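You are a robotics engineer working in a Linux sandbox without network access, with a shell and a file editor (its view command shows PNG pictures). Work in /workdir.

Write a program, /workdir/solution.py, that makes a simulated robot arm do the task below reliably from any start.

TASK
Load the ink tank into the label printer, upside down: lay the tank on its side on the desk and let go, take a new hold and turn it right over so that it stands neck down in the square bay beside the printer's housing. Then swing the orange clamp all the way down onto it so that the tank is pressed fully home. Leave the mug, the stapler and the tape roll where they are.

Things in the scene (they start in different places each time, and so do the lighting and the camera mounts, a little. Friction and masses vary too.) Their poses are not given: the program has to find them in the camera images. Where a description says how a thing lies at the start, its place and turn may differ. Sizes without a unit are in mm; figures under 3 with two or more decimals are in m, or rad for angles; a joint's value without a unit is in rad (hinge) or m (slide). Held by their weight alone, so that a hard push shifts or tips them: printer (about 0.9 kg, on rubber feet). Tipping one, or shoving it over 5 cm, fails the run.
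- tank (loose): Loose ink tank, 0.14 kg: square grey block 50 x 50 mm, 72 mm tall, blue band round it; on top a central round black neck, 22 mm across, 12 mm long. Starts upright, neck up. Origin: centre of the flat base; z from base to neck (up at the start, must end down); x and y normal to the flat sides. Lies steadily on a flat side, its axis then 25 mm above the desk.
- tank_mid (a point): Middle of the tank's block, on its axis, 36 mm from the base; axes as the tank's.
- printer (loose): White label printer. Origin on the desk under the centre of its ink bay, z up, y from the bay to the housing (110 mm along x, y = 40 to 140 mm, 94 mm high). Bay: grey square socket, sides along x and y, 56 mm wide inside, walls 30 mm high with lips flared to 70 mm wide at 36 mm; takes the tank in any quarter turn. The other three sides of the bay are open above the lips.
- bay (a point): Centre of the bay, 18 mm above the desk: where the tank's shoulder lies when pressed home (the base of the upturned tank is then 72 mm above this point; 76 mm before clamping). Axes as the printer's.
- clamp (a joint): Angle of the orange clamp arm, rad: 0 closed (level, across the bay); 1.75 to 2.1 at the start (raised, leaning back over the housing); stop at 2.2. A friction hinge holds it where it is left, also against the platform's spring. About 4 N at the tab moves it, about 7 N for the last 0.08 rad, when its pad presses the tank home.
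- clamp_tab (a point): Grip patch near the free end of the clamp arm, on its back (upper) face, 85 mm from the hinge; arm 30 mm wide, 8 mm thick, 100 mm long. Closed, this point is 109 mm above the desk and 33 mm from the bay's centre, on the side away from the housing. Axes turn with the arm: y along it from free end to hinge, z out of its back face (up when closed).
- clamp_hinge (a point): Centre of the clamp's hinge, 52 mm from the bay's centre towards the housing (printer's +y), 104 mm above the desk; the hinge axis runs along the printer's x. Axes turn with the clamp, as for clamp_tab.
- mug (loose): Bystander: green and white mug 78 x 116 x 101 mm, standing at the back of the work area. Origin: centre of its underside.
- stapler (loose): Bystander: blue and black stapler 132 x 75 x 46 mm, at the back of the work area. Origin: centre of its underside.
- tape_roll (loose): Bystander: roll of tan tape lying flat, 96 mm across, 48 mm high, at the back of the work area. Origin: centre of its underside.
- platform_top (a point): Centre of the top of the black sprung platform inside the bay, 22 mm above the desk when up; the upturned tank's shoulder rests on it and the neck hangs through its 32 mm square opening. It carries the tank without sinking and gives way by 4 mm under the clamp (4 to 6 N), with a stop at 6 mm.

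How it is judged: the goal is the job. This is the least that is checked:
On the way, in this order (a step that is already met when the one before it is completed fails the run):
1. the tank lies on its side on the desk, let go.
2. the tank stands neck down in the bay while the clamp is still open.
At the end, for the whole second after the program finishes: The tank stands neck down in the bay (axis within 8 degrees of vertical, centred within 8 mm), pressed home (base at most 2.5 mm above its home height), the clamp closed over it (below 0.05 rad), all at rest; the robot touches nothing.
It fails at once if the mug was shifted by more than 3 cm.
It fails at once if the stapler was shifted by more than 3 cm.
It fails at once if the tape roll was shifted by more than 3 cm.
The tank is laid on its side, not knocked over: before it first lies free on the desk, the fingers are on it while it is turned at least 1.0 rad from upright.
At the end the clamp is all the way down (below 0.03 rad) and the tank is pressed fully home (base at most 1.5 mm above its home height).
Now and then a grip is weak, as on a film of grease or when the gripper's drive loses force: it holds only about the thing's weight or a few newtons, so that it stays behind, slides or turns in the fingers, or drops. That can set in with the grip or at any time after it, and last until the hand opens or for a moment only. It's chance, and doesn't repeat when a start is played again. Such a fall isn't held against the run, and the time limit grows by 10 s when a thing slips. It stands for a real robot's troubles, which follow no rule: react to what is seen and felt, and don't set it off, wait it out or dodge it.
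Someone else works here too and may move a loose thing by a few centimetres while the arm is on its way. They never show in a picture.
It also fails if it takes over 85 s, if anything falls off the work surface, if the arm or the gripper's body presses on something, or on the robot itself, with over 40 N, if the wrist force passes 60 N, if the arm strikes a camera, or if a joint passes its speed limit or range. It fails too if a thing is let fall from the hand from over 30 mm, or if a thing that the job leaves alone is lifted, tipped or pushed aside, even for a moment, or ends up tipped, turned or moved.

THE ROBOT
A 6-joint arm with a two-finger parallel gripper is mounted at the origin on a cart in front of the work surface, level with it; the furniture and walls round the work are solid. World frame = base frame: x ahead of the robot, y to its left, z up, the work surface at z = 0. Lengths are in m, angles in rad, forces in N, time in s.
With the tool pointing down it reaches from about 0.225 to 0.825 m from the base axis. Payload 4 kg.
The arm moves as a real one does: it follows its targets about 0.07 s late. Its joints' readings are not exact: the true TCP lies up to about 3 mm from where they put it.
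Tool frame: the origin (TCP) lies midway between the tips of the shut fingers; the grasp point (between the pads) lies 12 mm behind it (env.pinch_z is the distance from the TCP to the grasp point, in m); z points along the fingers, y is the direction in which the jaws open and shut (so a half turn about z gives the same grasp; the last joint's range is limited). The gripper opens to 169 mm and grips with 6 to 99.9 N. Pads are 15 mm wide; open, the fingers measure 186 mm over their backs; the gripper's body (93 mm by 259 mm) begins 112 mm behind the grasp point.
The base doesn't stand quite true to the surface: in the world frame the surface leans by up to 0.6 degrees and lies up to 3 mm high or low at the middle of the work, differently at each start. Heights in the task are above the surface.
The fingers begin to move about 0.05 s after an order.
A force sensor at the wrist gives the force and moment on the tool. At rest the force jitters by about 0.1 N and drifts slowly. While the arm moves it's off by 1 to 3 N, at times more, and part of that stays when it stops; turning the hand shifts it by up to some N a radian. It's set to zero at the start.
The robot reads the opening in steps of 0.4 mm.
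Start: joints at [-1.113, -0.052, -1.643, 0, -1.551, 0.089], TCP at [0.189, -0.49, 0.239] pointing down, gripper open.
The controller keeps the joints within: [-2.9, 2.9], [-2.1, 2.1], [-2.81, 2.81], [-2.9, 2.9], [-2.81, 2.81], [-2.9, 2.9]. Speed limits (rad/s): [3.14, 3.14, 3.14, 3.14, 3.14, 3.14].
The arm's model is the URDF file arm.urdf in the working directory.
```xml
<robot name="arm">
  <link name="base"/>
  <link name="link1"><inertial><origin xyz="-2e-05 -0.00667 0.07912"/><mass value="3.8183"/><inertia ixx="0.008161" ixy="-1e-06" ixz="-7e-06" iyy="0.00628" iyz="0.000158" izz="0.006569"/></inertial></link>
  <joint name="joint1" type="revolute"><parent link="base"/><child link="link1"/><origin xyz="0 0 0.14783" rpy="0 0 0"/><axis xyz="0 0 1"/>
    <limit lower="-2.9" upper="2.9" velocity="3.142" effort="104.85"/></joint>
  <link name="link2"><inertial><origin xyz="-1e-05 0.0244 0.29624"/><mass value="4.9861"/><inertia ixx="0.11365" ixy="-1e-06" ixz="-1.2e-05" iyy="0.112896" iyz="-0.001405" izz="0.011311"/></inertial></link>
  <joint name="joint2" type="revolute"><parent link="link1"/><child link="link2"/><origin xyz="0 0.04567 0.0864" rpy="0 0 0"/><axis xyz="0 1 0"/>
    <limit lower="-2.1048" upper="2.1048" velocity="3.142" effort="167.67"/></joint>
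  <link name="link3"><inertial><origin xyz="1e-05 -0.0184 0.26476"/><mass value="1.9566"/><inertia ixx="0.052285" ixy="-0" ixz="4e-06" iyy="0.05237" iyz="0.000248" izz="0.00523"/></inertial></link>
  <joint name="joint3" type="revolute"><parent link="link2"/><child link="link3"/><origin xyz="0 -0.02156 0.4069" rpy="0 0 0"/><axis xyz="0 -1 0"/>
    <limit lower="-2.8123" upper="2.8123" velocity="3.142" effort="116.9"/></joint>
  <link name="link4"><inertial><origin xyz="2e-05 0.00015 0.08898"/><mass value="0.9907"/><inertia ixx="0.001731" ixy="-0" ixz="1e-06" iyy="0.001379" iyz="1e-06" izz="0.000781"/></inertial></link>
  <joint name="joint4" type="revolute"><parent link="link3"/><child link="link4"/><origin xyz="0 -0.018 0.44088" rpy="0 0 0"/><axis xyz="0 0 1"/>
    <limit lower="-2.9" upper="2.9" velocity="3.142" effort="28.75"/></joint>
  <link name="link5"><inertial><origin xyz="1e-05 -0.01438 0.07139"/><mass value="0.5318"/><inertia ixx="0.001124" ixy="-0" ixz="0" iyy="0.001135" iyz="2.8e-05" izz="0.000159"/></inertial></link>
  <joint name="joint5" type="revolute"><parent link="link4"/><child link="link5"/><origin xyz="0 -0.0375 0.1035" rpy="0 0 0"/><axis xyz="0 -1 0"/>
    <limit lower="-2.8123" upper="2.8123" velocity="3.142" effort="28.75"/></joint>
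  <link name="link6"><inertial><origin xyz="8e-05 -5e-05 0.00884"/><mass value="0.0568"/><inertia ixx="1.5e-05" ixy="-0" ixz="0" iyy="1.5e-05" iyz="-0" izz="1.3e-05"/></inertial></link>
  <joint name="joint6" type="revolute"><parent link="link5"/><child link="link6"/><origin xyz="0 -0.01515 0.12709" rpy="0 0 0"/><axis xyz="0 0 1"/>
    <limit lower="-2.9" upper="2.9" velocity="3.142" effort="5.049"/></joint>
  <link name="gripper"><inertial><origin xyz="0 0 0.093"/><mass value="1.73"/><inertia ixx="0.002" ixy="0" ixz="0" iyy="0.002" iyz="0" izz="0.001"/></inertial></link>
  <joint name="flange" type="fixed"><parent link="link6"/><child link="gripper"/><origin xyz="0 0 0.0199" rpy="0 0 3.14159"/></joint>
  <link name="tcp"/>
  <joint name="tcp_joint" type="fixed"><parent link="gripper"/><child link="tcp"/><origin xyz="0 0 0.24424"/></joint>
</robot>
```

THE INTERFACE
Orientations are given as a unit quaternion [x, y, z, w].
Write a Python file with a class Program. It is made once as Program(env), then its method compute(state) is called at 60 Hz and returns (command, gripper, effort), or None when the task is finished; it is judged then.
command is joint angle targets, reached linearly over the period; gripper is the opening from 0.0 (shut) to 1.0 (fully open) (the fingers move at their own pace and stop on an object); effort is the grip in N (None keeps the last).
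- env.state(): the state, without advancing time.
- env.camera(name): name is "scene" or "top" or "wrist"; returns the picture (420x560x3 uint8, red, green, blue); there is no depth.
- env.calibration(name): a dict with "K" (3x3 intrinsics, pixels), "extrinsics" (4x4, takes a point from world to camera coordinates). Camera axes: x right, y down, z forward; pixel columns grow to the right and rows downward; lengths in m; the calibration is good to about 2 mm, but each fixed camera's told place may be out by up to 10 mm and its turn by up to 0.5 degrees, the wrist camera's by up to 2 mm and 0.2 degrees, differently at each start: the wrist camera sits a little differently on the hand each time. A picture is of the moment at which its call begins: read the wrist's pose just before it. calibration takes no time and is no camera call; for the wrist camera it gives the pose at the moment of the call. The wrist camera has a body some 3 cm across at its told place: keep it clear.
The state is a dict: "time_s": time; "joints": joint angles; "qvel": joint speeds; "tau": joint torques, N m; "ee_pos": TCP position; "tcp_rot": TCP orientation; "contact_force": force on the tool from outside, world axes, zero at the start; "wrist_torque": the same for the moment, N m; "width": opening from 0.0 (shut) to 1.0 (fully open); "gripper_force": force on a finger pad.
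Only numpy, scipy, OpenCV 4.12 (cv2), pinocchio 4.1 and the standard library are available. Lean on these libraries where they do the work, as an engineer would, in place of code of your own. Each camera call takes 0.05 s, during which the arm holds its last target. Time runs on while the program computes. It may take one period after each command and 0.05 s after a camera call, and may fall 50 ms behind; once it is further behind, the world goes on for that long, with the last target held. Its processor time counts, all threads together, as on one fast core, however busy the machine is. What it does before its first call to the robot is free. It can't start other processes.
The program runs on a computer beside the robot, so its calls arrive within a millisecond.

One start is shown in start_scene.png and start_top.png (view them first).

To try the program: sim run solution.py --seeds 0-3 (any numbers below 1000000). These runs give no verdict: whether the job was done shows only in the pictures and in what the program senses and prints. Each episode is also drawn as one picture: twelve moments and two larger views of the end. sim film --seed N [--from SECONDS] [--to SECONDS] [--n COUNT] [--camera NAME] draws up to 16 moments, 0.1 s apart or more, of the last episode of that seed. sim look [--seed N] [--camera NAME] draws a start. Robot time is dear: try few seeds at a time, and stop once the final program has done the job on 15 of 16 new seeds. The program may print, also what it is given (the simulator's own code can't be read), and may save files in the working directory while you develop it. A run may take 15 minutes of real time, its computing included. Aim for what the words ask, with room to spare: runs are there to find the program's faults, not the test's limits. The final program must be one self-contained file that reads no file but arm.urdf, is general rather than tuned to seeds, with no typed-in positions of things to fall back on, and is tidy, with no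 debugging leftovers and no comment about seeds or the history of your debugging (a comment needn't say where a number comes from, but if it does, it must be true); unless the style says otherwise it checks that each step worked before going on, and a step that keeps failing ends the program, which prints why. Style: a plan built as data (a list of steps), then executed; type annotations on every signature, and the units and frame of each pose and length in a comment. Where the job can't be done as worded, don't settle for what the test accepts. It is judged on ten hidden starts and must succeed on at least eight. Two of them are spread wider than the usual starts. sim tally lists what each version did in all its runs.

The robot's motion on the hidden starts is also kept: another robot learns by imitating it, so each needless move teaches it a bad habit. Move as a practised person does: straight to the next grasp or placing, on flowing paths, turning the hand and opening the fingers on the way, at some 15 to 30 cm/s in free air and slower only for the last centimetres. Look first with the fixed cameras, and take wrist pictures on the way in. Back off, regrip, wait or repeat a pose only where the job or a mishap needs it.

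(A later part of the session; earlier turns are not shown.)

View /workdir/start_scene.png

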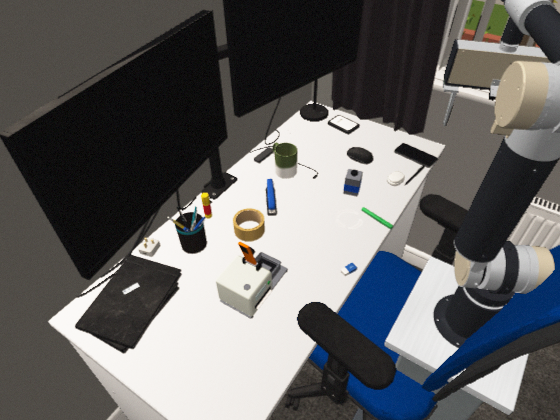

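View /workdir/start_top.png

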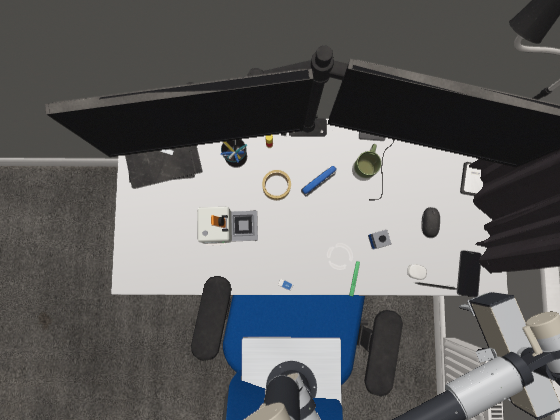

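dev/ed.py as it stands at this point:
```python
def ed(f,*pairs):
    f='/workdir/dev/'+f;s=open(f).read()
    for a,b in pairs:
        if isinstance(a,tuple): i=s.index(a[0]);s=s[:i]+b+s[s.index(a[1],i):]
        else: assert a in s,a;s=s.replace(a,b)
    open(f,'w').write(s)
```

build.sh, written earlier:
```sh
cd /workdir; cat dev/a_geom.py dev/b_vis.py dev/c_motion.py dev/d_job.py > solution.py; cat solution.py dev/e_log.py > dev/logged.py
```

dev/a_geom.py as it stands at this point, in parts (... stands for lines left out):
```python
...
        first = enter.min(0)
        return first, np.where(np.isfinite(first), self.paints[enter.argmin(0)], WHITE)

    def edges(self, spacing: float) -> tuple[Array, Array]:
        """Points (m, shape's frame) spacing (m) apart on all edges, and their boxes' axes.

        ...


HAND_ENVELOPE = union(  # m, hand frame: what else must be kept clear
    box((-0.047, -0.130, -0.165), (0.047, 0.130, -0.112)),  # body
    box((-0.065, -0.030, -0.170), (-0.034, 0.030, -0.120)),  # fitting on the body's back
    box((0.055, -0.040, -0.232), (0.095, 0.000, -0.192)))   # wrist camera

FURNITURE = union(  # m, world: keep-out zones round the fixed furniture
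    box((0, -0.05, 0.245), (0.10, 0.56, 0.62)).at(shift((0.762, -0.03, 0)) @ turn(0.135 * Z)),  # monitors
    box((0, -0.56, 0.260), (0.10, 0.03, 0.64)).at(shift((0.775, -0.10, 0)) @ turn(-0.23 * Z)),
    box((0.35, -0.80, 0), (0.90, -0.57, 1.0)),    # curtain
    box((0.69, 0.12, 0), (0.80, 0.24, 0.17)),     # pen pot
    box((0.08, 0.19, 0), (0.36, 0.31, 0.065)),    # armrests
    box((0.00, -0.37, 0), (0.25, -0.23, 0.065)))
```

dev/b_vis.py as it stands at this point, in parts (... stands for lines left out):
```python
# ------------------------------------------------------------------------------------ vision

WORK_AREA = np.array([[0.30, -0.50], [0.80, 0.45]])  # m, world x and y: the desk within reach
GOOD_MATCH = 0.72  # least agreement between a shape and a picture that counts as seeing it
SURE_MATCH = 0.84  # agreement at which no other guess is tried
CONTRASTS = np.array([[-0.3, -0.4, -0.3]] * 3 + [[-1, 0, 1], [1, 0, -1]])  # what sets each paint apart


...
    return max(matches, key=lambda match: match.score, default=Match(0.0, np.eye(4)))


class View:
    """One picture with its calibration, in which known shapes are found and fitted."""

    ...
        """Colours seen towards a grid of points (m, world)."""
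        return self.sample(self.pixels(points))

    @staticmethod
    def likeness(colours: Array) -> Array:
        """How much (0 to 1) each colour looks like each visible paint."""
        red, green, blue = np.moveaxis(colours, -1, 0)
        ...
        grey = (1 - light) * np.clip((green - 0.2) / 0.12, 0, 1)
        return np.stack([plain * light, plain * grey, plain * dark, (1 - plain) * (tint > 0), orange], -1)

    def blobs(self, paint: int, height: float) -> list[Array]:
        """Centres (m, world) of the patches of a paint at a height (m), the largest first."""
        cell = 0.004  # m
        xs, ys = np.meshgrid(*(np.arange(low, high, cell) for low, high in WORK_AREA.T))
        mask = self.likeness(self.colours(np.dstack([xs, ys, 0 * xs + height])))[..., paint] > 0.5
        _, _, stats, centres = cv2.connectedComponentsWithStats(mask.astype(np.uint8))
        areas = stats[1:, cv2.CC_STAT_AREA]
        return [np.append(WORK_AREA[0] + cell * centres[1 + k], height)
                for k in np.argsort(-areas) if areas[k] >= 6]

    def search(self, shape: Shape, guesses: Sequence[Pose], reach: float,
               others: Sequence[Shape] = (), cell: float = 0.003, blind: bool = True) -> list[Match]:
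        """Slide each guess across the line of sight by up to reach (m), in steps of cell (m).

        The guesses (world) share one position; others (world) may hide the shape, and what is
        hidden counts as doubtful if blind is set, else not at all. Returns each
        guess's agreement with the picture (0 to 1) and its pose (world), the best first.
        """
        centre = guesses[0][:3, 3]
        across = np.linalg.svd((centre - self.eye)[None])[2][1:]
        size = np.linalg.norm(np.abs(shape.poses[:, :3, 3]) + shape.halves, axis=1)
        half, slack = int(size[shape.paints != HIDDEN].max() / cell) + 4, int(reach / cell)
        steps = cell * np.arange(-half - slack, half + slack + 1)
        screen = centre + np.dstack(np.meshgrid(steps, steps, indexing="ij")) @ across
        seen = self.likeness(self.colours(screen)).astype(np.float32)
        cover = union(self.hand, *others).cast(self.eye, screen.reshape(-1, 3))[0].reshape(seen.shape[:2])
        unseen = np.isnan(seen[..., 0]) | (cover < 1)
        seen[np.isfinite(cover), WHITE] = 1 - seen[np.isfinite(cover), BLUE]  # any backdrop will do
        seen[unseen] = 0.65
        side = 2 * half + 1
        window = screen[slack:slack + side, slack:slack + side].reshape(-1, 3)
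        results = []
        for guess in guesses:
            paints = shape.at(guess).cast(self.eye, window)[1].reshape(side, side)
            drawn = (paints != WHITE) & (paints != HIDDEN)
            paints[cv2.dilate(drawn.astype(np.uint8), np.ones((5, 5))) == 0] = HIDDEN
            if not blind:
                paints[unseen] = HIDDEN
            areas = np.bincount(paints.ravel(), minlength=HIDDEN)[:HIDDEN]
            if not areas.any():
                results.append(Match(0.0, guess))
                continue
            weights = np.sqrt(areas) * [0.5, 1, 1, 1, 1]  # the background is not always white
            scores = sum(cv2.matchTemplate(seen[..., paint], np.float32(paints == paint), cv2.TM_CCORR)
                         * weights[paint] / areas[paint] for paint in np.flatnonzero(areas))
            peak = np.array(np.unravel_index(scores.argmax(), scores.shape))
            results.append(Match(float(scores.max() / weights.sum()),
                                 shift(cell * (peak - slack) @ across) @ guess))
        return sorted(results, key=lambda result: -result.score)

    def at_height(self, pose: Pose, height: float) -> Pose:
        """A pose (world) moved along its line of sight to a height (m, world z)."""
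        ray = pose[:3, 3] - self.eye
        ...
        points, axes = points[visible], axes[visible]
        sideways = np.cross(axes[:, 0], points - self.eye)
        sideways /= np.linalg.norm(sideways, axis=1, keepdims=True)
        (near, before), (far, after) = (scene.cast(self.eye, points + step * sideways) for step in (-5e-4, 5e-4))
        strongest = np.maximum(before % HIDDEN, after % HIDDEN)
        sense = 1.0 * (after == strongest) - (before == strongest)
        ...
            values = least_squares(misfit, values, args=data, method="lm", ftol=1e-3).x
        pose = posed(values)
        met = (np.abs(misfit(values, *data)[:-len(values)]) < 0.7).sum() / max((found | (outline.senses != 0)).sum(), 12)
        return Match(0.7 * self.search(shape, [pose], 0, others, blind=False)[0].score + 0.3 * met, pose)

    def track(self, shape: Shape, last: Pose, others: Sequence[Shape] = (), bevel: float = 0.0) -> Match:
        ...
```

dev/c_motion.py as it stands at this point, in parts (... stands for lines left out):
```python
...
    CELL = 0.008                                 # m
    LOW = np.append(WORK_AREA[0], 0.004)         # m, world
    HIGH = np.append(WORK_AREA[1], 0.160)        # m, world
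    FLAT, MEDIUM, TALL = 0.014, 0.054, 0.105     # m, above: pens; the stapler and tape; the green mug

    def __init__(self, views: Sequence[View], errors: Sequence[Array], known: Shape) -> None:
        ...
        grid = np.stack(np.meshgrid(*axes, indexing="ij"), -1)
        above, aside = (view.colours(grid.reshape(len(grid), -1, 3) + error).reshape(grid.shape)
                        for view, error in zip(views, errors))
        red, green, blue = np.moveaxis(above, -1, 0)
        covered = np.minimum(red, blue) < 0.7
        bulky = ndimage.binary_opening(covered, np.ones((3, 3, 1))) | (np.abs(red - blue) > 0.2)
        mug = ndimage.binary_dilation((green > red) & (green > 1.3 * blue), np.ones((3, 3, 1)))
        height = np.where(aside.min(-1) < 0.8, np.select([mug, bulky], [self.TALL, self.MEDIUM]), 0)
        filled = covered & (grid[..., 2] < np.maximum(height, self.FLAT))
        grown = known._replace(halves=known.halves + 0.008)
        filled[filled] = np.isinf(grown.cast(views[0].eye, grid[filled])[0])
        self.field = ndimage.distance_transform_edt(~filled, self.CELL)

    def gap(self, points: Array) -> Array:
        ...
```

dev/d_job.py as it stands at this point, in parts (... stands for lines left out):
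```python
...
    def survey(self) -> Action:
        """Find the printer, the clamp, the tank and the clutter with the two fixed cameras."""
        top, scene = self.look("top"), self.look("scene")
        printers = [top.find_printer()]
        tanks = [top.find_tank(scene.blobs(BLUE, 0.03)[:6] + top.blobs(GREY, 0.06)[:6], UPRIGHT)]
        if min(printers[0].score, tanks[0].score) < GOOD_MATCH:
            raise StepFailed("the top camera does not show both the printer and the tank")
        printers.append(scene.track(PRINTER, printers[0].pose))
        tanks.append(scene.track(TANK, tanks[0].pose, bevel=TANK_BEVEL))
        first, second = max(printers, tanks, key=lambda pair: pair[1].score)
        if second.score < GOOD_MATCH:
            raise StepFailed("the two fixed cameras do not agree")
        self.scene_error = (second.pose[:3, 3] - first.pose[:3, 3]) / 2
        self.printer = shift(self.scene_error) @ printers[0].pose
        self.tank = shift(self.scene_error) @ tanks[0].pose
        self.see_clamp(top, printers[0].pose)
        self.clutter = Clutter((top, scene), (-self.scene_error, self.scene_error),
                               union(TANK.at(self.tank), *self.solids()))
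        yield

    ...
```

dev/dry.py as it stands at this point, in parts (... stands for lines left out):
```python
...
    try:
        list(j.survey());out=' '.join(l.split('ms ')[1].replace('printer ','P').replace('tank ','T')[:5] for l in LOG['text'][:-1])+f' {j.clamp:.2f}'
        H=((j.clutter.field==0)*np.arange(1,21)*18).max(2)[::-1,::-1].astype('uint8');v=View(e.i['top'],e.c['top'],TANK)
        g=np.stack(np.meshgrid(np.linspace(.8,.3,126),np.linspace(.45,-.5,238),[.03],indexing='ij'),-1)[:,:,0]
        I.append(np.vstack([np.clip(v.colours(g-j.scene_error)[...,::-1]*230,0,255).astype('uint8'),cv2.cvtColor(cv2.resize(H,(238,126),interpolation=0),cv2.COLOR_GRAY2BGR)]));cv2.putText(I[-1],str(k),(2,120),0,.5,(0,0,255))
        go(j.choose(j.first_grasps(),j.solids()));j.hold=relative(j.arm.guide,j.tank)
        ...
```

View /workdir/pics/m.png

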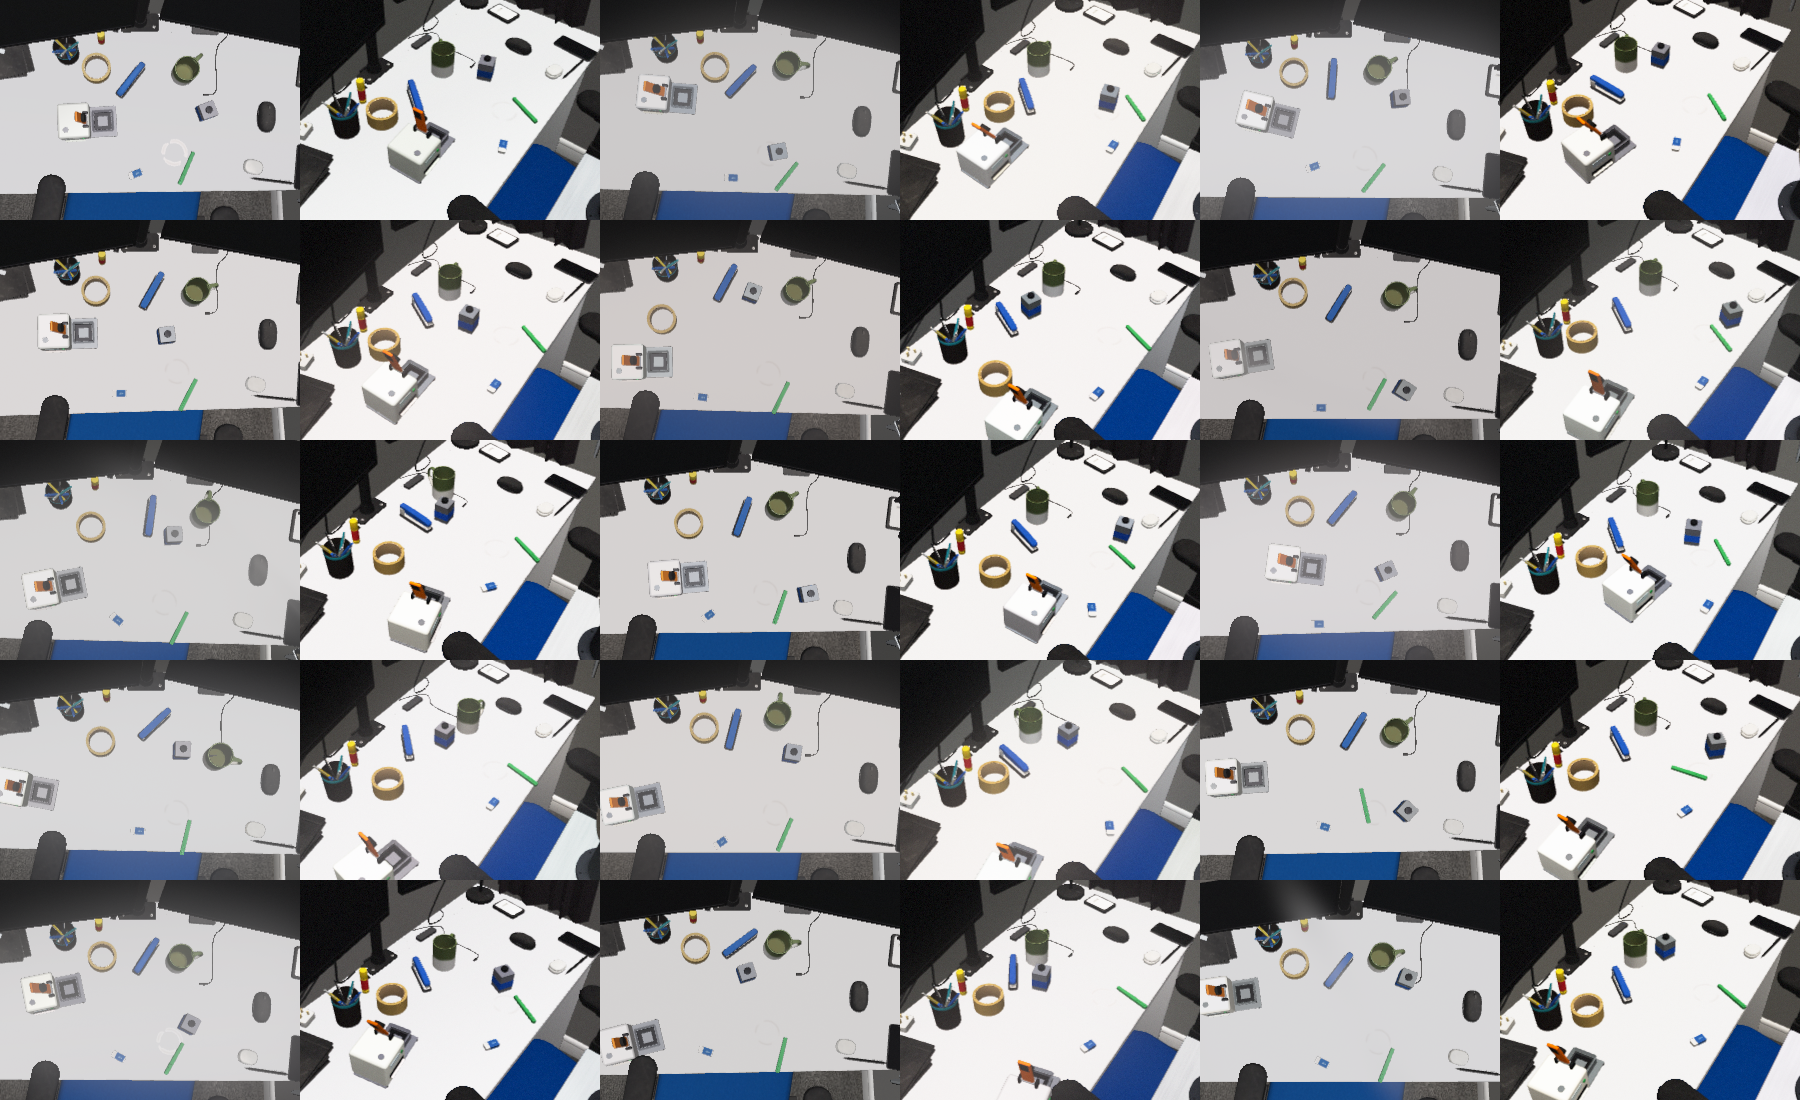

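```bash
cd /workdir/dev; python - <<'E'
from ed import ed
ed('a_geom.py',(("    def cast(","    def edges("),'''    def cast(self, eye: Array, targets: Array) -> tuple[Array, Array, Array]:
        """First hits of rays from eye to targets (m, shape's frame); a miss ends on the white desk.

        Returns the share of the way, the paint, and how level (0 to 1) the face is.
        """
        start = self.local(eye[None]).astype(np.float32)
        pace = 1 / (self.local(targets).astype(np.float32) - start + 1e-12)
        middle, spread = -start * pace, np.abs(pace) * self.halves[..., None].astype(np.float32)
        faces = middle - spread
        enter = faces.max(1)
        enter[(enter > (middle + spread).min(1)) | (enter < 0)] = np.inf
        first, part = enter.min(0), enter.argmin(0)
        level = np.abs(self.poses[part, 2, faces[part, :, np.arange(len(part))].argmax(1)])
        hit = np.isfinite(first)
        return first, np.where(hit, self.paints[part], WHITE), np.where(hit, level, 1)

'''),
("box((-0.047, -0.130, -0.165), (0.047, 0.130, -0.112)),  #","box((-0.047, -0.130, -0.165), (0.034, 0.130, -0.112)),   #"),("-0.192)))   #","-0.192)))     #"),
("    box((0.69, 0.12, 0), (0.80, 0.24, 0.17)),     # pen pot","    peg(0.048, 0, 0.16).at(shift((0.745, 0.18, 0))),  # pen pot"))
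ed('b_vis.py',(("    @staticmethod\n    def likeness","    def at_height"),'''    def blobs(self, paint: int, height: float) -> list[Array]:
        """Centres (m, world) of the patches of a paint at a height (m), the largest first."""
        cell = 0.004  # m
        xs, ys = np.meshgrid(*(np.arange(low, high, cell) for low, high in WORK_AREA.T))
        light = self.colours(np.dstack([xs, ys, 0 * xs + height])) ** 2  # glare cancels in its differences
        red, green, blue = np.moveaxis(light, -1, 0)
        mask = {GREY: green < 0.78,
                BLUE: blue - np.maximum(red, green) > 0.06,
                ORANGE: red - green > np.maximum(green - blue, 0.1)}[paint]
        _, _, stats, centres = cv2.connectedComponentsWithStats(mask.astype(np.uint8))
        areas = stats[1:, cv2.CC_STAT_AREA]
        return [np.append(WORK_AREA[0] + cell * centres[1 + k], height)
                for k in np.argsort(-areas) if 8 <= areas[k] <= 600]

    def search(self, shape: Shape, guesses: Sequence[Pose], reach: float,
               others: Sequence[Shape] = (), cell: float = 0.003) -> list[Match]:
        """Correlate a drawing of each guess with the picture, up to reach (m) across the line of sight.

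        The guesses (world) share one position and are drawn in steps of cell (m); others (world) may
        hide the shape. Returns the best place for each guess, the best of all first.
        """
        centre = guesses[0][:3, 3]
        across = np.linalg.svd((centre - self.eye)[None])[2][1:]
        size = np.linalg.norm(np.abs(shape.poses[:, :3, 3]) + shape.halves, axis=1)
        half, slack = int(size[shape.paints % HIDDEN != WHITE].max() / cell) + 3, int(reach / cell)
        steps = cell * np.arange(-half - slack, half + slack + 1)
        screen = centre + np.dstack(np.meshgrid(steps, steps, indexing="ij")) @ across
        seen = self.colours(screen) @ FEATURES
        side = 2 * half + 1
        window = np.s_[slack:slack + side, slack:slack + side]
        targets = screen[window].reshape(-1, 3)
        cover = union(self.hand, *others).cast(self.eye, targets)[0].reshape(side, side)
        cover[np.isnan(seen[window][..., 0])] = 0
        seen = np.nan_to_num(seen)
        matches = []
        for guess in guesses:
            depth, paints, level = (part.reshape(side, side) for part in shape.at(guess).cast(self.eye, targets))
            drawn = paints % HIDDEN != WHITE
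            counted = cv2.dilate(np.uint8(drawn), np.ones((5, 5))) * ((depth <= cover) & (paints != HIDDEN))
            if counted[drawn].sum() < 0.2 * drawn.sum() + 10:
                matches.append(Match(0.0, guess))
                continue
            drawing = np.float32(PALETTE[paints] * (0.58 + 0.42 * level[..., None])) @ FEATURES
            scores = cv2.matchTemplate(seen, cv2.GaussianBlur(drawing, (3, 3), 0.5), cv2.TM_CCOEFF_NORMED,
                                       mask=counted)
            scores = np.where(np.abs(scores) <= 1, scores, 0)
            peak = np.array(np.unravel_index(scores.argmax(), scores.shape))
            matches.append(Match(float(scores.max()), shift(cell * (peak - slack) @ across) @ guess))
        return sorted(matches, key=lambda match: -match.score)

'''),
("CONTRASTS = ","PALETTE = np.array([[1, 1, 1], [0.64, 0.65, 0.67], [0.25, 0.25, 0.25], [0.17, 0.45, 0.92], [1.05, 0.55, 0.1],\n                    [0.8, 0.8, 0.8]])  # each paint on a level face, the desk being 1\nFEATURES = np.float32([[0.3, -0.7], [0.4, 0], [0.3, 0.7]])  # brightness and blueness from red, green, blue\nCONTRASTS = "),
("(near, before), (far, after) =","(near, before, _), (far, after, _) ="),(", blind=False",""),("0.7 * self.search","0.65 * self.search"),("0.3 * met","0.35 * met"),
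("[0.80, 0.45]","[0.80, 0.55]"))
ed('c_motion.py',(("        red, green, blue = np.moveaxis(above","        grown = known"),'''        covered = above.min(-1) < 0.8
        broad, bulky = (ndimage.binary_opening(covered, np.ones((cells, cells, 1))) for cells in (6, 3))
        broad = ndimage.maximum_filter(broad, (11, 11, 1))  # with its handle
        bulky |= np.ptp(above ** 2, axis=-1) > 0.15
        height = np.where(aside.min(-1) < 0.85, np.select([broad, bulky], [self.TALL, self.MEDIUM]), 0)
        filled = covered & (grid[..., 2] < np.maximum(height, self.FLAT))
'''),("the green mug","the mug"),
("        covered = above.min(-1) < 0.8\n","        covered = above.min(-1) < 0.8\n        grown = known._replace(halves=known.halves + 0.008)\n        covered[covered] = np.isinf(grown.cast(views[0].eye, grid[covered])[0])\n"),
("""        grown = known._replace(halves=known.halves + 0.008)
        filled[filled] = np.isinf(grown.cast(views[0].eye, grid[filled])[0])
""",""),("np.select([broad, bulky]","np.select([broad & bulky, bulky]"),("(6, 3)","(6, 2)"))
ed('d_job.py',(("        printers = [top.find_printer()]","        self.see_clamp(top"),'''        printers = [top.find_printer()]
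        printers.append(scene.track(PRINTER, printers[0].pose))
        seeds = scene.blobs(BLUE, 0.03)[:5] + top.blobs(GREY, 0.06)[:7]
        rough = [top.search(TANK, [placed(stance, seed) for stance in UPRIGHT[::2]], 0.04, cell=0.004)[0]
                 for seed in seeds]
        pairs = [[view.find_tank([top.at_height(pose, TANK_HALF)[:3, 3]], UPRIGHT) for view in (top, scene)]
                 for _, pose in sorted(rough, key=lambda match: -match.score)[:3]]
        tanks = max(pairs, key=agreement, default=[])
        if min(agreement(printers), agreement(tanks)) < GOOD_MATCH - 0.1:
            raise StepFailed("the fixed cameras do not show both the printer and the tank")
        first, second = max(printers, tanks, key=agreement)
        self.scene_error = (second.pose[:3, 3] - first.pose[:3, 3]) / 2
        self.printer = shift(self.scene_error) @ printers[0].pose
        self.tank = shift(self.scene_error) @ tanks[0].pose
'''))
ed('b_vis.py',("class View:",'''def agreement(pair: Sequence[Match]) -> float:
    """Mean score of a thing's matches in the two fixed views."""
    return sum(match.score for match in pair) / 2


class View:'''))
ed('dry.py',("np.linspace(.45,","np.linspace(.55,"))
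E
cd ..; sh dev/build.sh; OMP_NUM_THREADS=1 python dev/dry.py | sed 's/ l-\?0//g'
```

View /workdir/pics/m.png

```text
3 P0.77 P0.77 0.94  0.96  0.94  0.96  0.47  0.36  1.77 | 541 -261 36.] h17 t30 c 30 f 71 p 0.215 2.8s | 510 -140 34.] h-108 t-60 c 30 f 42 p 0.146 3.1s | 511 -136 25.] h-108 t38 c 34 f 94 p 56 2.0s | 519 78 98.] h-88 t-52 c 34 f 94 p 23 2.1s | 515 181 190.] h-88 t0 c 1.000 f 82 p 26 1.6s
4 P0.82 P0.81 0.94  0.97  0.94  0.97  0.47  0.35  1.94 | 610 -170 36.] h-62 t45 c 30 f 80 p 94 3.3s | 450 -110 34.] h-82 t-45 c 29 f 89 p 94 2.0s | 449 -106 25.] h-82 t45 c 54 f 0.143 p 50 1.9s | 528 101 98.] h-102 t-45 c 54 f 0.114 p 23 2.1s | 553 216 181.] h-102 t0 c 1.000 f 35 p 24 1.6s
6 P0.82 P0.82 0.95  0.96  0.95  0.96  0.46  0.37  2.08 | 417 -181 36.] h13 t38 c 31 f 55 p 0.257 2.7s | 480 -80 34.] h-94 t-52 c 31 f 55 p 0.157 3.1s | 480 -76 25.] h-94 t45 c 35 f 0.113 p 57 2.0s | 591 130 98.] h-94 t-45 c 35 f 37 p 23 2.0s | 595 257 174.] h-94 t0 l-21 c 0.117 f 39 p 19 1.6s
100 P0.80 P0.82 0.95  0.95  0.94  0.95  0.47  0.36  2.12 | 599 -275 36.] h4 t30 c 32 f 66 p 0.232 2.9s | 480 -140 34.] h-103 t-60 c 32 f 34 p 0.190 2.8s | 481 -136 25.] h-103 t38 c 33 f 0.134 p 92 2.0s | 528 107 98.] h-103 t-52 c 33 f 0.122 p 23 2.0s | 557 233 169.] h-103 t0 c 1.000 f 29 p 21 1.7s
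101 P0.81 P0.78 0.95  0.95  0.95  0.95  0.47  0.37  1.83 | 543 -155 36.] h38 t45 c 37 f 84 p 0.199 3.1s | 420 -110 34.] h-88 t-45 c 37 f 56 p 0.179 3.5s | 420 -106 25.] h-88 t38 c 33 f 0.156 p 95 1.8s | 585 129 98.] h-88 t-52 c 33 f 37 p 23 2.1s | 578 237 188.] h-88 t0 l-10 c 1.000 f 35 p 24 1.7s
102 P0.86 P0.81 0.97  0.97  0.97  0.98  0.46  0.36  1.97 | 411 -205 36.] h-152 t38 c 35 f 35 p 0.109 2.9s | 420 -140 34.] h-96 t-52 c 32 f 34 p 0.109 2.2s | 420 -136 25.] h-96 t45 c 37 f 0.158 p 43 2.0s | 415 90 98.] h-96 t-45 c 37 f 90 p 23 2.0s | 428 209 179.] h-96 t0 c 1.000 f 0.106 p 23 1.6s
103 P0.82 P0.78 0.96  0.96  0.96  0.96  0.96  0.96  2.03 | 422 -327 36.] h-84 t45 c 39 f 40 p 0.311 2.5s | 450 -170 34.] h-80 t-45 c 38 f 40 p 0.311 1.9s | 449 -166 25.] h-80 t45 c 52 f 0.133 p 0.167 1.9s | 432 227 98.] h-80 t-45 c 46 f 40 p 23 2.1s | 411 349 175.] h-80 t0 c 1.000 f 0.103 p 22 1.6s
104 P0.89 P0.79 0.95  0.97  0.96  0.97  0.47  0.36  1.86 | 527 -168 36.] h-69 t45 c 39 f 86 p 55 3.1s | 510 -170 34.] h-102 t-45 c 38 f 61 p 55 2.0s | 511 -166 25.] h-102 t38 c 38 f 0.113 p 91 1.8s | 433 77 98.] h-102 t-52 c 38 f 0.106 p 23 2.0s | 455 185 185.] h-102 t0 c 1.000 f 0.122 p 25 1.6s
105 P0.77 P0.79 0.90  0.96  0.90  0.96  0.46  0.36  1.86 | 527 -126 36.] h-86 t45 c 48 f 88 p 72 3.3s | 420 -50 34.] h-90 t-45 c 48 f 82 p 72 1.9s | 420 -46 25.] h-90 t45 c 36 f 88 p 52 1.9s | 547 144 98.] h-90 t-45 c 36 f 71 p 23 2.0s | 547 254 185.] h-90 t0 c 1.000 f 40 p 25 1.6s
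106 P0.88 P0.81 0.96  0.97  0.96  0.97  0.46  0.36  2.08 | 582 -142 36.] h-97 t30 c 57 f 30 p 0.185 3.4s | 450 -50 34.] h-92 t-60 c 39 f 46 p 0.185 1.9s | 450 -46 25.] h-92 t30 c 47 f 0.133 p 0.119 1.9s | 582 188 98.] h-92 t-60 c 47 f 42 p 24 2.1s | 583 315 174.] h-92 t0 l-21 c 0.109 f 44 p 19 1.8s
107 P0.87 P0.73 0.94  0.95  0.47  0.35  0.55  0.27  1.90 | 601 -238 36.] h-28 t30 c 32 f 69 p 0.278 3.0s | 450 -110 34.] h-84 t-60 c 32 f 60 p 0.254 2.2s | 450 -106 25.] h-84 t38 c 53 f 0.163 p 0.143 2.0s | 423 205 98.] h-84 t-52 c 36 f 34 p 23 2.1s | 412 318 183.] h-84 t0 c 1.000 f 0.107 p 24 1.6s
108 P0.80 P0.82 0.98  0.96  0.98  0.96  0.47  0.36  1.82 | 417 -247 36.] h-86 t45 c 53 f 78 p 0.210 2.7s | 510 -170 34.] h-95 t-45 c 42 f 59 p 0.210 1.9s | 510 -166 25.] h-95 t38 c 48 f 0.122 p 0.184 1.8s | 470 208 98.] h-95 t-52 c 48 f 74 p 23 2.1s | 478 315 187.] h-95 t0 c 1.000 f 97 p 25 1.6s
109 P0.78 P0.81 0.91  0.96  0.91  0.96  0.46  0.35  1.94 | 435 -257 36.] h-17 t30 c 55 f 74 p 0.258 2.5s | 420 -50 34.] h-115 t-60 c 36 f 57 p 0.155 2.6s | 422 -46 25.] h-115 t45 c 60 f 64 p 39 2.1s | 577 130 98.] h-95 t-45 c 60 f 53 p 23 2.1s | 583 246 183.] h-95 t0 l-21 c 1.000 f 52 p 20 1.6s
110 P0.87 P0.81 0.97  0.95  0.97  0.95  0.46  0.37  1.83 | 504 -289 36.] h-33 t30 c 63 f 73 p 0.354 2.6s | 450 -50 34.] h-91 t-60 c 30 f 77 p 0.249 2.2s | 450 -46 25.] h-91 t45 c 38 f 95 p 94 2.1s | 546 259 98.] h-91 t-45 c 38 f 24 p 23 2.1s | 546 366 188.] h-91 t0 l-10 c 1.000 f 49 p 24 1.6s
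111 P0.91 P0.76 0.96  0.94  0.96  0.94  0.47  0.37  2.00 | 407 -259 36.] h-122 t45 c 46 f 87 p 0.254 2.7s | 510 -140 34.] h-106 t-45 c 43 f 96 p 0.254 2.0s | 511 -136 25.] h-106 t38 c 41 f 0.104 p 0.162 1.8s | 467 207 98.] h-86 t-52 c 41 f 71 p 23 2.1s | 459 328 177.] h-86 t0 c 1.000 f 0.117 p 23 1.7s
112 P0.86 P0.81 0.95  0.96  0.95  0.96  0.46  0.36  1.78 | 419 -94 36.] h-107 t45 c 39 f 97 p 81 3.2s | 480 -50 34.] h-104 t-45 c 39 f 0.120 p 81 1.9s | 481 -46 25.] h-104 t45 c 44 f 82 p 32 1.9s | 559 164 98.] h-104 t-45 c 44 f 78 p 23 2.0s | 581 265 191.] h-104 t0 l-21 c 1.000 f 51 p 21 1.6s
113 P0.78 P0.77 0.92  0.96  0.92  0.96  0.46  0.36  1.91 | 674 -97 36.] h-21 t30 c 37 f 77 p 0.198 3.5s | 480 -20 34.] h-107 t-60 c 37 f 27 p 0.158 2.5s | 481 -16 25.] h-107 t45 c 34 f 61 p 55 2.1s | 442 208 98.] h-87 t-45 c 34 f 48 p 23 2.1s | 436 322 183.] h-87 t0 c 1.000 f 0.112 p 24 1.6s
114 P0.81 P0.71 0.91  0.97  0.91  0.97  0.91  0.97  1.95 | 415 -152 36.] h-51 t30 c 44 f 82 p 0.152 2.8s | 420 -110 34.] h-84 t-60 c 28 f 51 p 0.152 2.0s | 420 -106 25.] h-84 t30 c 68 f 0.168 p 0.136 1.9s | 407 171 98.] h-84 t-60 c 59 f 28 p 24 2.1s | 395 289 180.] h-84 t0 c 1.000 f 0.103 p 23 1.8s
115 P0.80 P0.76 0.97  0.96  0.97  0.96  0.49  0.26  1.81 | 376 -246 36.] h-123 t45 c 39 f 88 p 0.248 2.7s | 420 -80 34.] h-81 t-45 c 39 f 70 p 0.227 2.2s | 419 -76 25.] h-81 t38 c 37 f 0.128 p 0.128 1.8s | 490 221 98.] h-81 t-52 c 37 f 67 p 23 2.1s | 474 326 188.] h-81 t0 c 1.000 f 0.103 p 25 1.6s
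116 P0.83 P0.76 0.95  0.92  0.94  0.92  0.54  0.33  1.91 | 625 -180 36.] h-88 t30 c 39 f 17 p 0.207 3.4s | 450 -140 34.] h-77 t-60 c 30 f 23 p 0.207 1.9s | 449 -136 25.] h-77 t45 c 50 f 0.150 p 75 2.1s | 463 147 98.] h-77 t-45 c 50 f 80 p 23 2.1s | 437 259 182.] h-77 t0 c 1.000 f 0.112 p 24 1.6s
117 P0.91 P0.80 0.96  0.95  0.96  0.95  0.49  0.35  1.90 | 616 -105 36.] h-83 t45 c 33 f 27 p 0.109 3.6s | 480 -50 34.] h-94 t-45 c 33 f 32 p 0.109 1.9s | 480 -46 25.] h-94 t38 c 47 f 0.105 p 87 1.8s | 480 195 98.] h-94 t-52 c 47 f 84 p 23 2.0s | 489 309 183.] h-94 t0 c 1.000 f 88 p 24 1.6s
118 P0.89 P0.83 0.96  0.96  0.96  0.96  0.47  0.36  1.92 | 563 -193 36.] h-78 t45 c 31 f 81 p 0.224 3.2s | 480 -50 34.] h-99 t-45 c 31 f 99 p 0.224 2.0s | 481 -46 25.] h-99 t45 c 33 f 86 p 0.101 1.9s | 467 271 98.] h-99 t-45 c 33 f 71 p 23 2.1s | 485 385 182.] h-99 t0 c 1.000 f 81 p 24 1.6s
119 P0.76 P0.85 0.92  0.97  0.92  0.97  0.46  0.36  2.01 | 574 -95 36.] h18 t45 c 41 f 88 p 0.200 3.2s | 480 -20 34.] h-83 t-45 c 41 f 98 p 0.169 3.1s | 480 -16 25.] h-83 t45 c 47 f 83 p 61 1.9s | 560 209 98.] h-103 t-45 c 47 f 58 p 23 2.1s | 584 329 178.] h-103 t-0 l-21 c 0.109 f 39 p 20 1.6s
120 P0.77 P0.70 0.89  0.95  0.89  0.95  0.47  0.36  1.94 | 407 -290 36.] h-80 t45 c 30 f 34 p 0.155 2.5s | 480 -140 34.] h-86 t-45 c 30 f 34 p 0.155 2.1s | 480 -136 25.] h-86 t45 c 39 f 0.159 p 46 1.9s | 467 77 98.] h-86 t-45 c 39 f 0.127 p 23 2.0s | 460 194 181.] h-86 t0 c 1.000 f 0.120 p 24 1.6s
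121 P0.86 P0.75 0.97  0.96  0.97  0.96  0.50  0.26  1.93 | 468 -114 36.] h-104 t45 c 30 f 92 p 83 3.2s | 450 -80 34.] h-88 t-45 c 30 f 88 p 83 2.0s | 450 -76 25.] h-88 t45 c 33 f 0.123 p 48 1.9s | 454 157 98.] h-88 t-45 c 33 f 64 p 23 2.0s | 450 273 181.] h-88 t0 c 1.000 f 0.116 p 24 1.6s
122 P0.86 P0.79 0.97  0.98  0.97  0.98  0.97  0.98  2.02 | 476 -212 36.] h21 t45 c 40 f 78 p 0.152 2.9s | 480 -200 34.] h-99 t-45 c 32 f 30 p 0.142 3.4s | 481 -196 25.] h-99 t45 c 50 f 0.148 p 45 1.9s | 494 26 98.] h-99 t-45 c 50 f 0.137 p 23 2.0s | 513 147 176.] h-99 t0 c 1.000 f 85 p 23 1.6s
123 P0.87 P0.82 0.97  0.96  0.97  0.96  0.46  0.37  1.82 | 502 -183 36.] h21 t45 c 50 f 86 p 0.188 2.9s | 390 -110 34.] h-100 t-45 c 50 f 46 p 0.169 3.4s | 391 -106 25.] h-100 t38 c 35 f 0.153 p 87 1.8s | 569 84 98.] h-100 t-52 c 35 f 80 p 23 2.1s | 586 189 189.] h-100 t0 l-10 c 1.000 f 30 p 24 1.7s
124 P0.83 P0.78 0.95  0.88  0.95  0.88  0.47  0.36  1.98 | 635 -169 36.] h-68 t45 c 30 f 54 p 0.214 3.4s | 510 10 34.] h-83 t-45 c 30 f 47 p 0.177 2.0s | 510 14 25.] h-83 t38 c 33 f 74 p 82 1.8s | 443 242 98.] h-83 t-52 c 33 f 49 p 23 2.0s | 429 361 179.] h-83 t0 c 1.000 f 0.114 p 23 1.7s
125 P0.86 P0.84 0.95  0.96  0.95  0.96  0.47  0.26  1.78 | 611 -172 36.] h-91 t30 c 58 f 22 p 0.302 3.3s | 480 -20 34.] h-119 t-60 c 32 f 31 p 0.224 2.0s | 482 -17 25.] h-119 t38 c 37 f 64 p 0.118 2.0s | 471 282 98.] h-99 t-52 c 37 f 64 p 23 2.1s | 488 384 189.] h-99 t0 c 1.000 f 78 p 26 1.6s
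126 P0.82 P0.63 0.96  0.93  0.97  0.93  0.46  0.37  1.79 | 603 -93 36.] h17 t52 c 46 f 89 p 0.203 3.4s | 480 -20 34.] h-56 t-38 c 37 f 62 p 0.189 3.0s FAILED no safe way was found 
127 P0.87 P0.76 0.95  0.97  0.95  0.97  0.47  0.35  1.85 | 601 -212 36.] h78 t30 c 32 f 14 p 0.412 3.7s | 480 -20 34.] h-98 t-60 c 32 f 14 p 0.201 3.6s | 481 -16 25.] h-98 t38 c 43 f 78 p 0.107 2.0s | 456 254 98.] h-78 t-52 c 43 f 61 p 23 2.1s | 434 362 186.] h-78 t0 c 1.000 f 0.122 p 25 1.6s
128 P0.85 P0.79 0.95  0.95  0.95  0.95  0.46  0.35  1.77 | 617 -225 36.] h-6 t60 c 24 f 82 p 0.136 3.5s | 480 -230 34.] h-73 t-30 c 24 f 86 p 0.136 3.3s | 479 -226 25.] h-73 t38 c 54 f 99 p 0.139 1.5s | 523 92 98.] h-93 t-52 c 54 f 99 p 23 2.1s | 528 195 190.] h-93 t0 c 1.000 f 66 p 26 1.6s
129 P0.87 P0.70 0.95  0.95  0.95  0.96  0.45  0.37  1.98 | 632 -236 36.] h26 t45 c 35 f 72 p 0.161 3.0s | 480 -200 34.] h-79 t-45 c 30 f 31 p 0.161 3.2s | 479 -196 25.] h-79 t45 c 30 f 0.127 p 42 1.9s | 478 29 98.] h-79 t-45 c 30 f 0.122 p 23 2.0s | 455 147 178.] h-79 t0 c 1.000 f 0.124 p 23 1.6s
130 P0.82 P0.78 0.88  0.95  0.88  0.95  0.47  0.36  1.99 | 505 -235 36.] h-64 t45 c 50 f 83 p 0.155 2.9s | 510 -170 34.] h-93 t-45 c 34 f 59 p 0.155 2.0s | 510 -166 25.] h-93 t45 c 37 f 0.127 p 92 1.9s | 508 124 98.] h-93 t-45 c 37 f 0.114 p 23 2.1s | 514 245 178.] h-93 t0 c 1.000 f 72 p 23 1.6s
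131 P0.80 P0.82 0.89  0.96  0.89  0.96  0.89  0.96  1.77 | 439 -63 36.] h-90 t45 c 59 f 99 p 58 3.3s | 480 -80 34.] h-101 t-45 c 47 f 0.104 p 58 1.9s | 481 -76 25.] h-101 t38 c 37 f 0.125 p 71 1.8s | 541 146 98.] h-101 t-52 c 37 f 0.100 p 23 2.0s | 558 246 191.] h-101 t0 l-10 c 1.000 f 50 p 24 1.6s
132 P0.90 P0.76 0.98  0.98  0.98  0.98  0.46  0.35  2.01 | 428 -221 36.] h16 t38 c 33 f 55 p 0.350 2.7s | 450 -80 34.] h-80 t-52 c 33 f 55 p 0.261 3.0s | 449 -76 25.] h-80 t38 c 39 f 0.136 p 0.152 1.9s | 484 254 98.] h-80 t-52 c 39 f 65 p 23 2.1s | 462 375 176.] h-80 t0 c 1.000 f 0.100 p 23 1.7s
133 P0.87 P0.82 0.96  0.92  0.96  0.92  0.47  0.36  1.93 | 535 -192 36.] h-95 t38 c 44 f 80 p 0.149 3.1s | 450 -80 34.] h-88 t-52 c 34 f 80 p 0.149 1.9s | 450 -76 25.] h-88 t38 c 44 f 0.138 p 66 1.9s | 597 118 98.] h-88 t-52 c 44 f 29 p 23 2.1s | 590 234 183.] h-88 t0 l-21 c 1.000 f 30 p 20 1.7s
134 P0.88 P0.79 0.96  0.96  0.47  0.35  0.57  0.31  1.85 | 609 -249 36.] h-22 t30 c 23 f 68 p 0.329 3.0s | 450 -80 34.] h-82 t-60 c 18 f 68 p 0.283 2.2s | 449 -76 25.] h-82 t60 c 11 f 60 p 0.104 2.3s | 572 272 98.] h-82 t-30 c 11 f 18 p 24 2.1s | 553 380 188.] h-82 t0 l-21 c 1.000 f 27 p 21 1.5s
135 P0.88 P0.76 0.96  0.95  0.96  0.95  0.50  0.29  1.81 | 505 -255 36.] h-79 t45 c 41 f 81 p 0.190 2.9s | 510 -50 34.] h-77 t-45 c 41 f 82 p 0.176 1.9s | 509 -46 25.] h-77 t38 c 43 f 0.103 p 78 1.8s | 432 175 98.] h-77 t-52 c 43 f 43 p 23 2.0s | 407 279 188.] h-77 t0 c 1.000 f 0.111 p 25 1.6s
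136 P0.84 P0.80 0.91  0.96  0.91  0.96  0.91  0.96  2.06 | 482 -126 36.] h-96 t38 c 40 f 88 p 52 3.2s | 480 -170 34.] h-113 t-52 c 40 f 48 p 52 2.0s | 482 -166 25.] h-113 t38 c 34 f 0.107 p 59 1.9s | 552 32 98.] h-93 t-52 c 34 f 90 p 23 2.1s | 560 158 173.] h-93 t0 c 1.000 f 39 p 22 1.7s
137 P0.75 P0.81 0.96  0.95  0.96  0.95  0.47  0.36  1.91 | 413 -254 36.] h-136 t38 c 42 f 80 p 0.286 2.7s | 480 -20 34.] h-108 t-52 c 42 f 0.114 p 0.181 2.1s | 481 -16 25.] h-108 t45 c 24 f 63 p 53 2.0s | 535 230 98.] h-88 t-45 c 24 f 36 p 23 2.1s | 532 345 183.] h-88 t0 c 1.000 f 44 p 24 1.6s
138 P0.88 P0.76 0.97  0.96  0.97  0.96  0.53  0.32  2.02 | 463 -218 36.] h-28 t30 c 62 f 81 p 0.227 2.7s | 480 -110 34.] h-98 t-60 c 38 f 60 p 0.218 2.3s | 481 -106 25.] h-98 t30 c 54 f 0.138 p 0.138 1.9s | 579 173 98.] h-78 t-60 c 53 f 24 p 24 2.1s | 547 292 178.] h-78 t0 l-31 c 0.147 f 29 p 16 1.8s
139 P0.89 P0.79 0.94  0.95  0.48  0.37  0.43  0.52  2.06 | 579 -284 36.] h31 t30 c 37 f 59 p 0.289 2.9s | 510 -110 34.] h-102 t-60 c 22 f 22 p 0.155 3.2s | 511 -106 25.] h-102 t45 c 37 f 0.104 p 58 2.1s | 408 119 98.] h-102 t-45 c 37 f 60 p 23 2.0s | 435 243 173.] h-102 t0 c 1.000 f 0.103 p 22 1.6s
```

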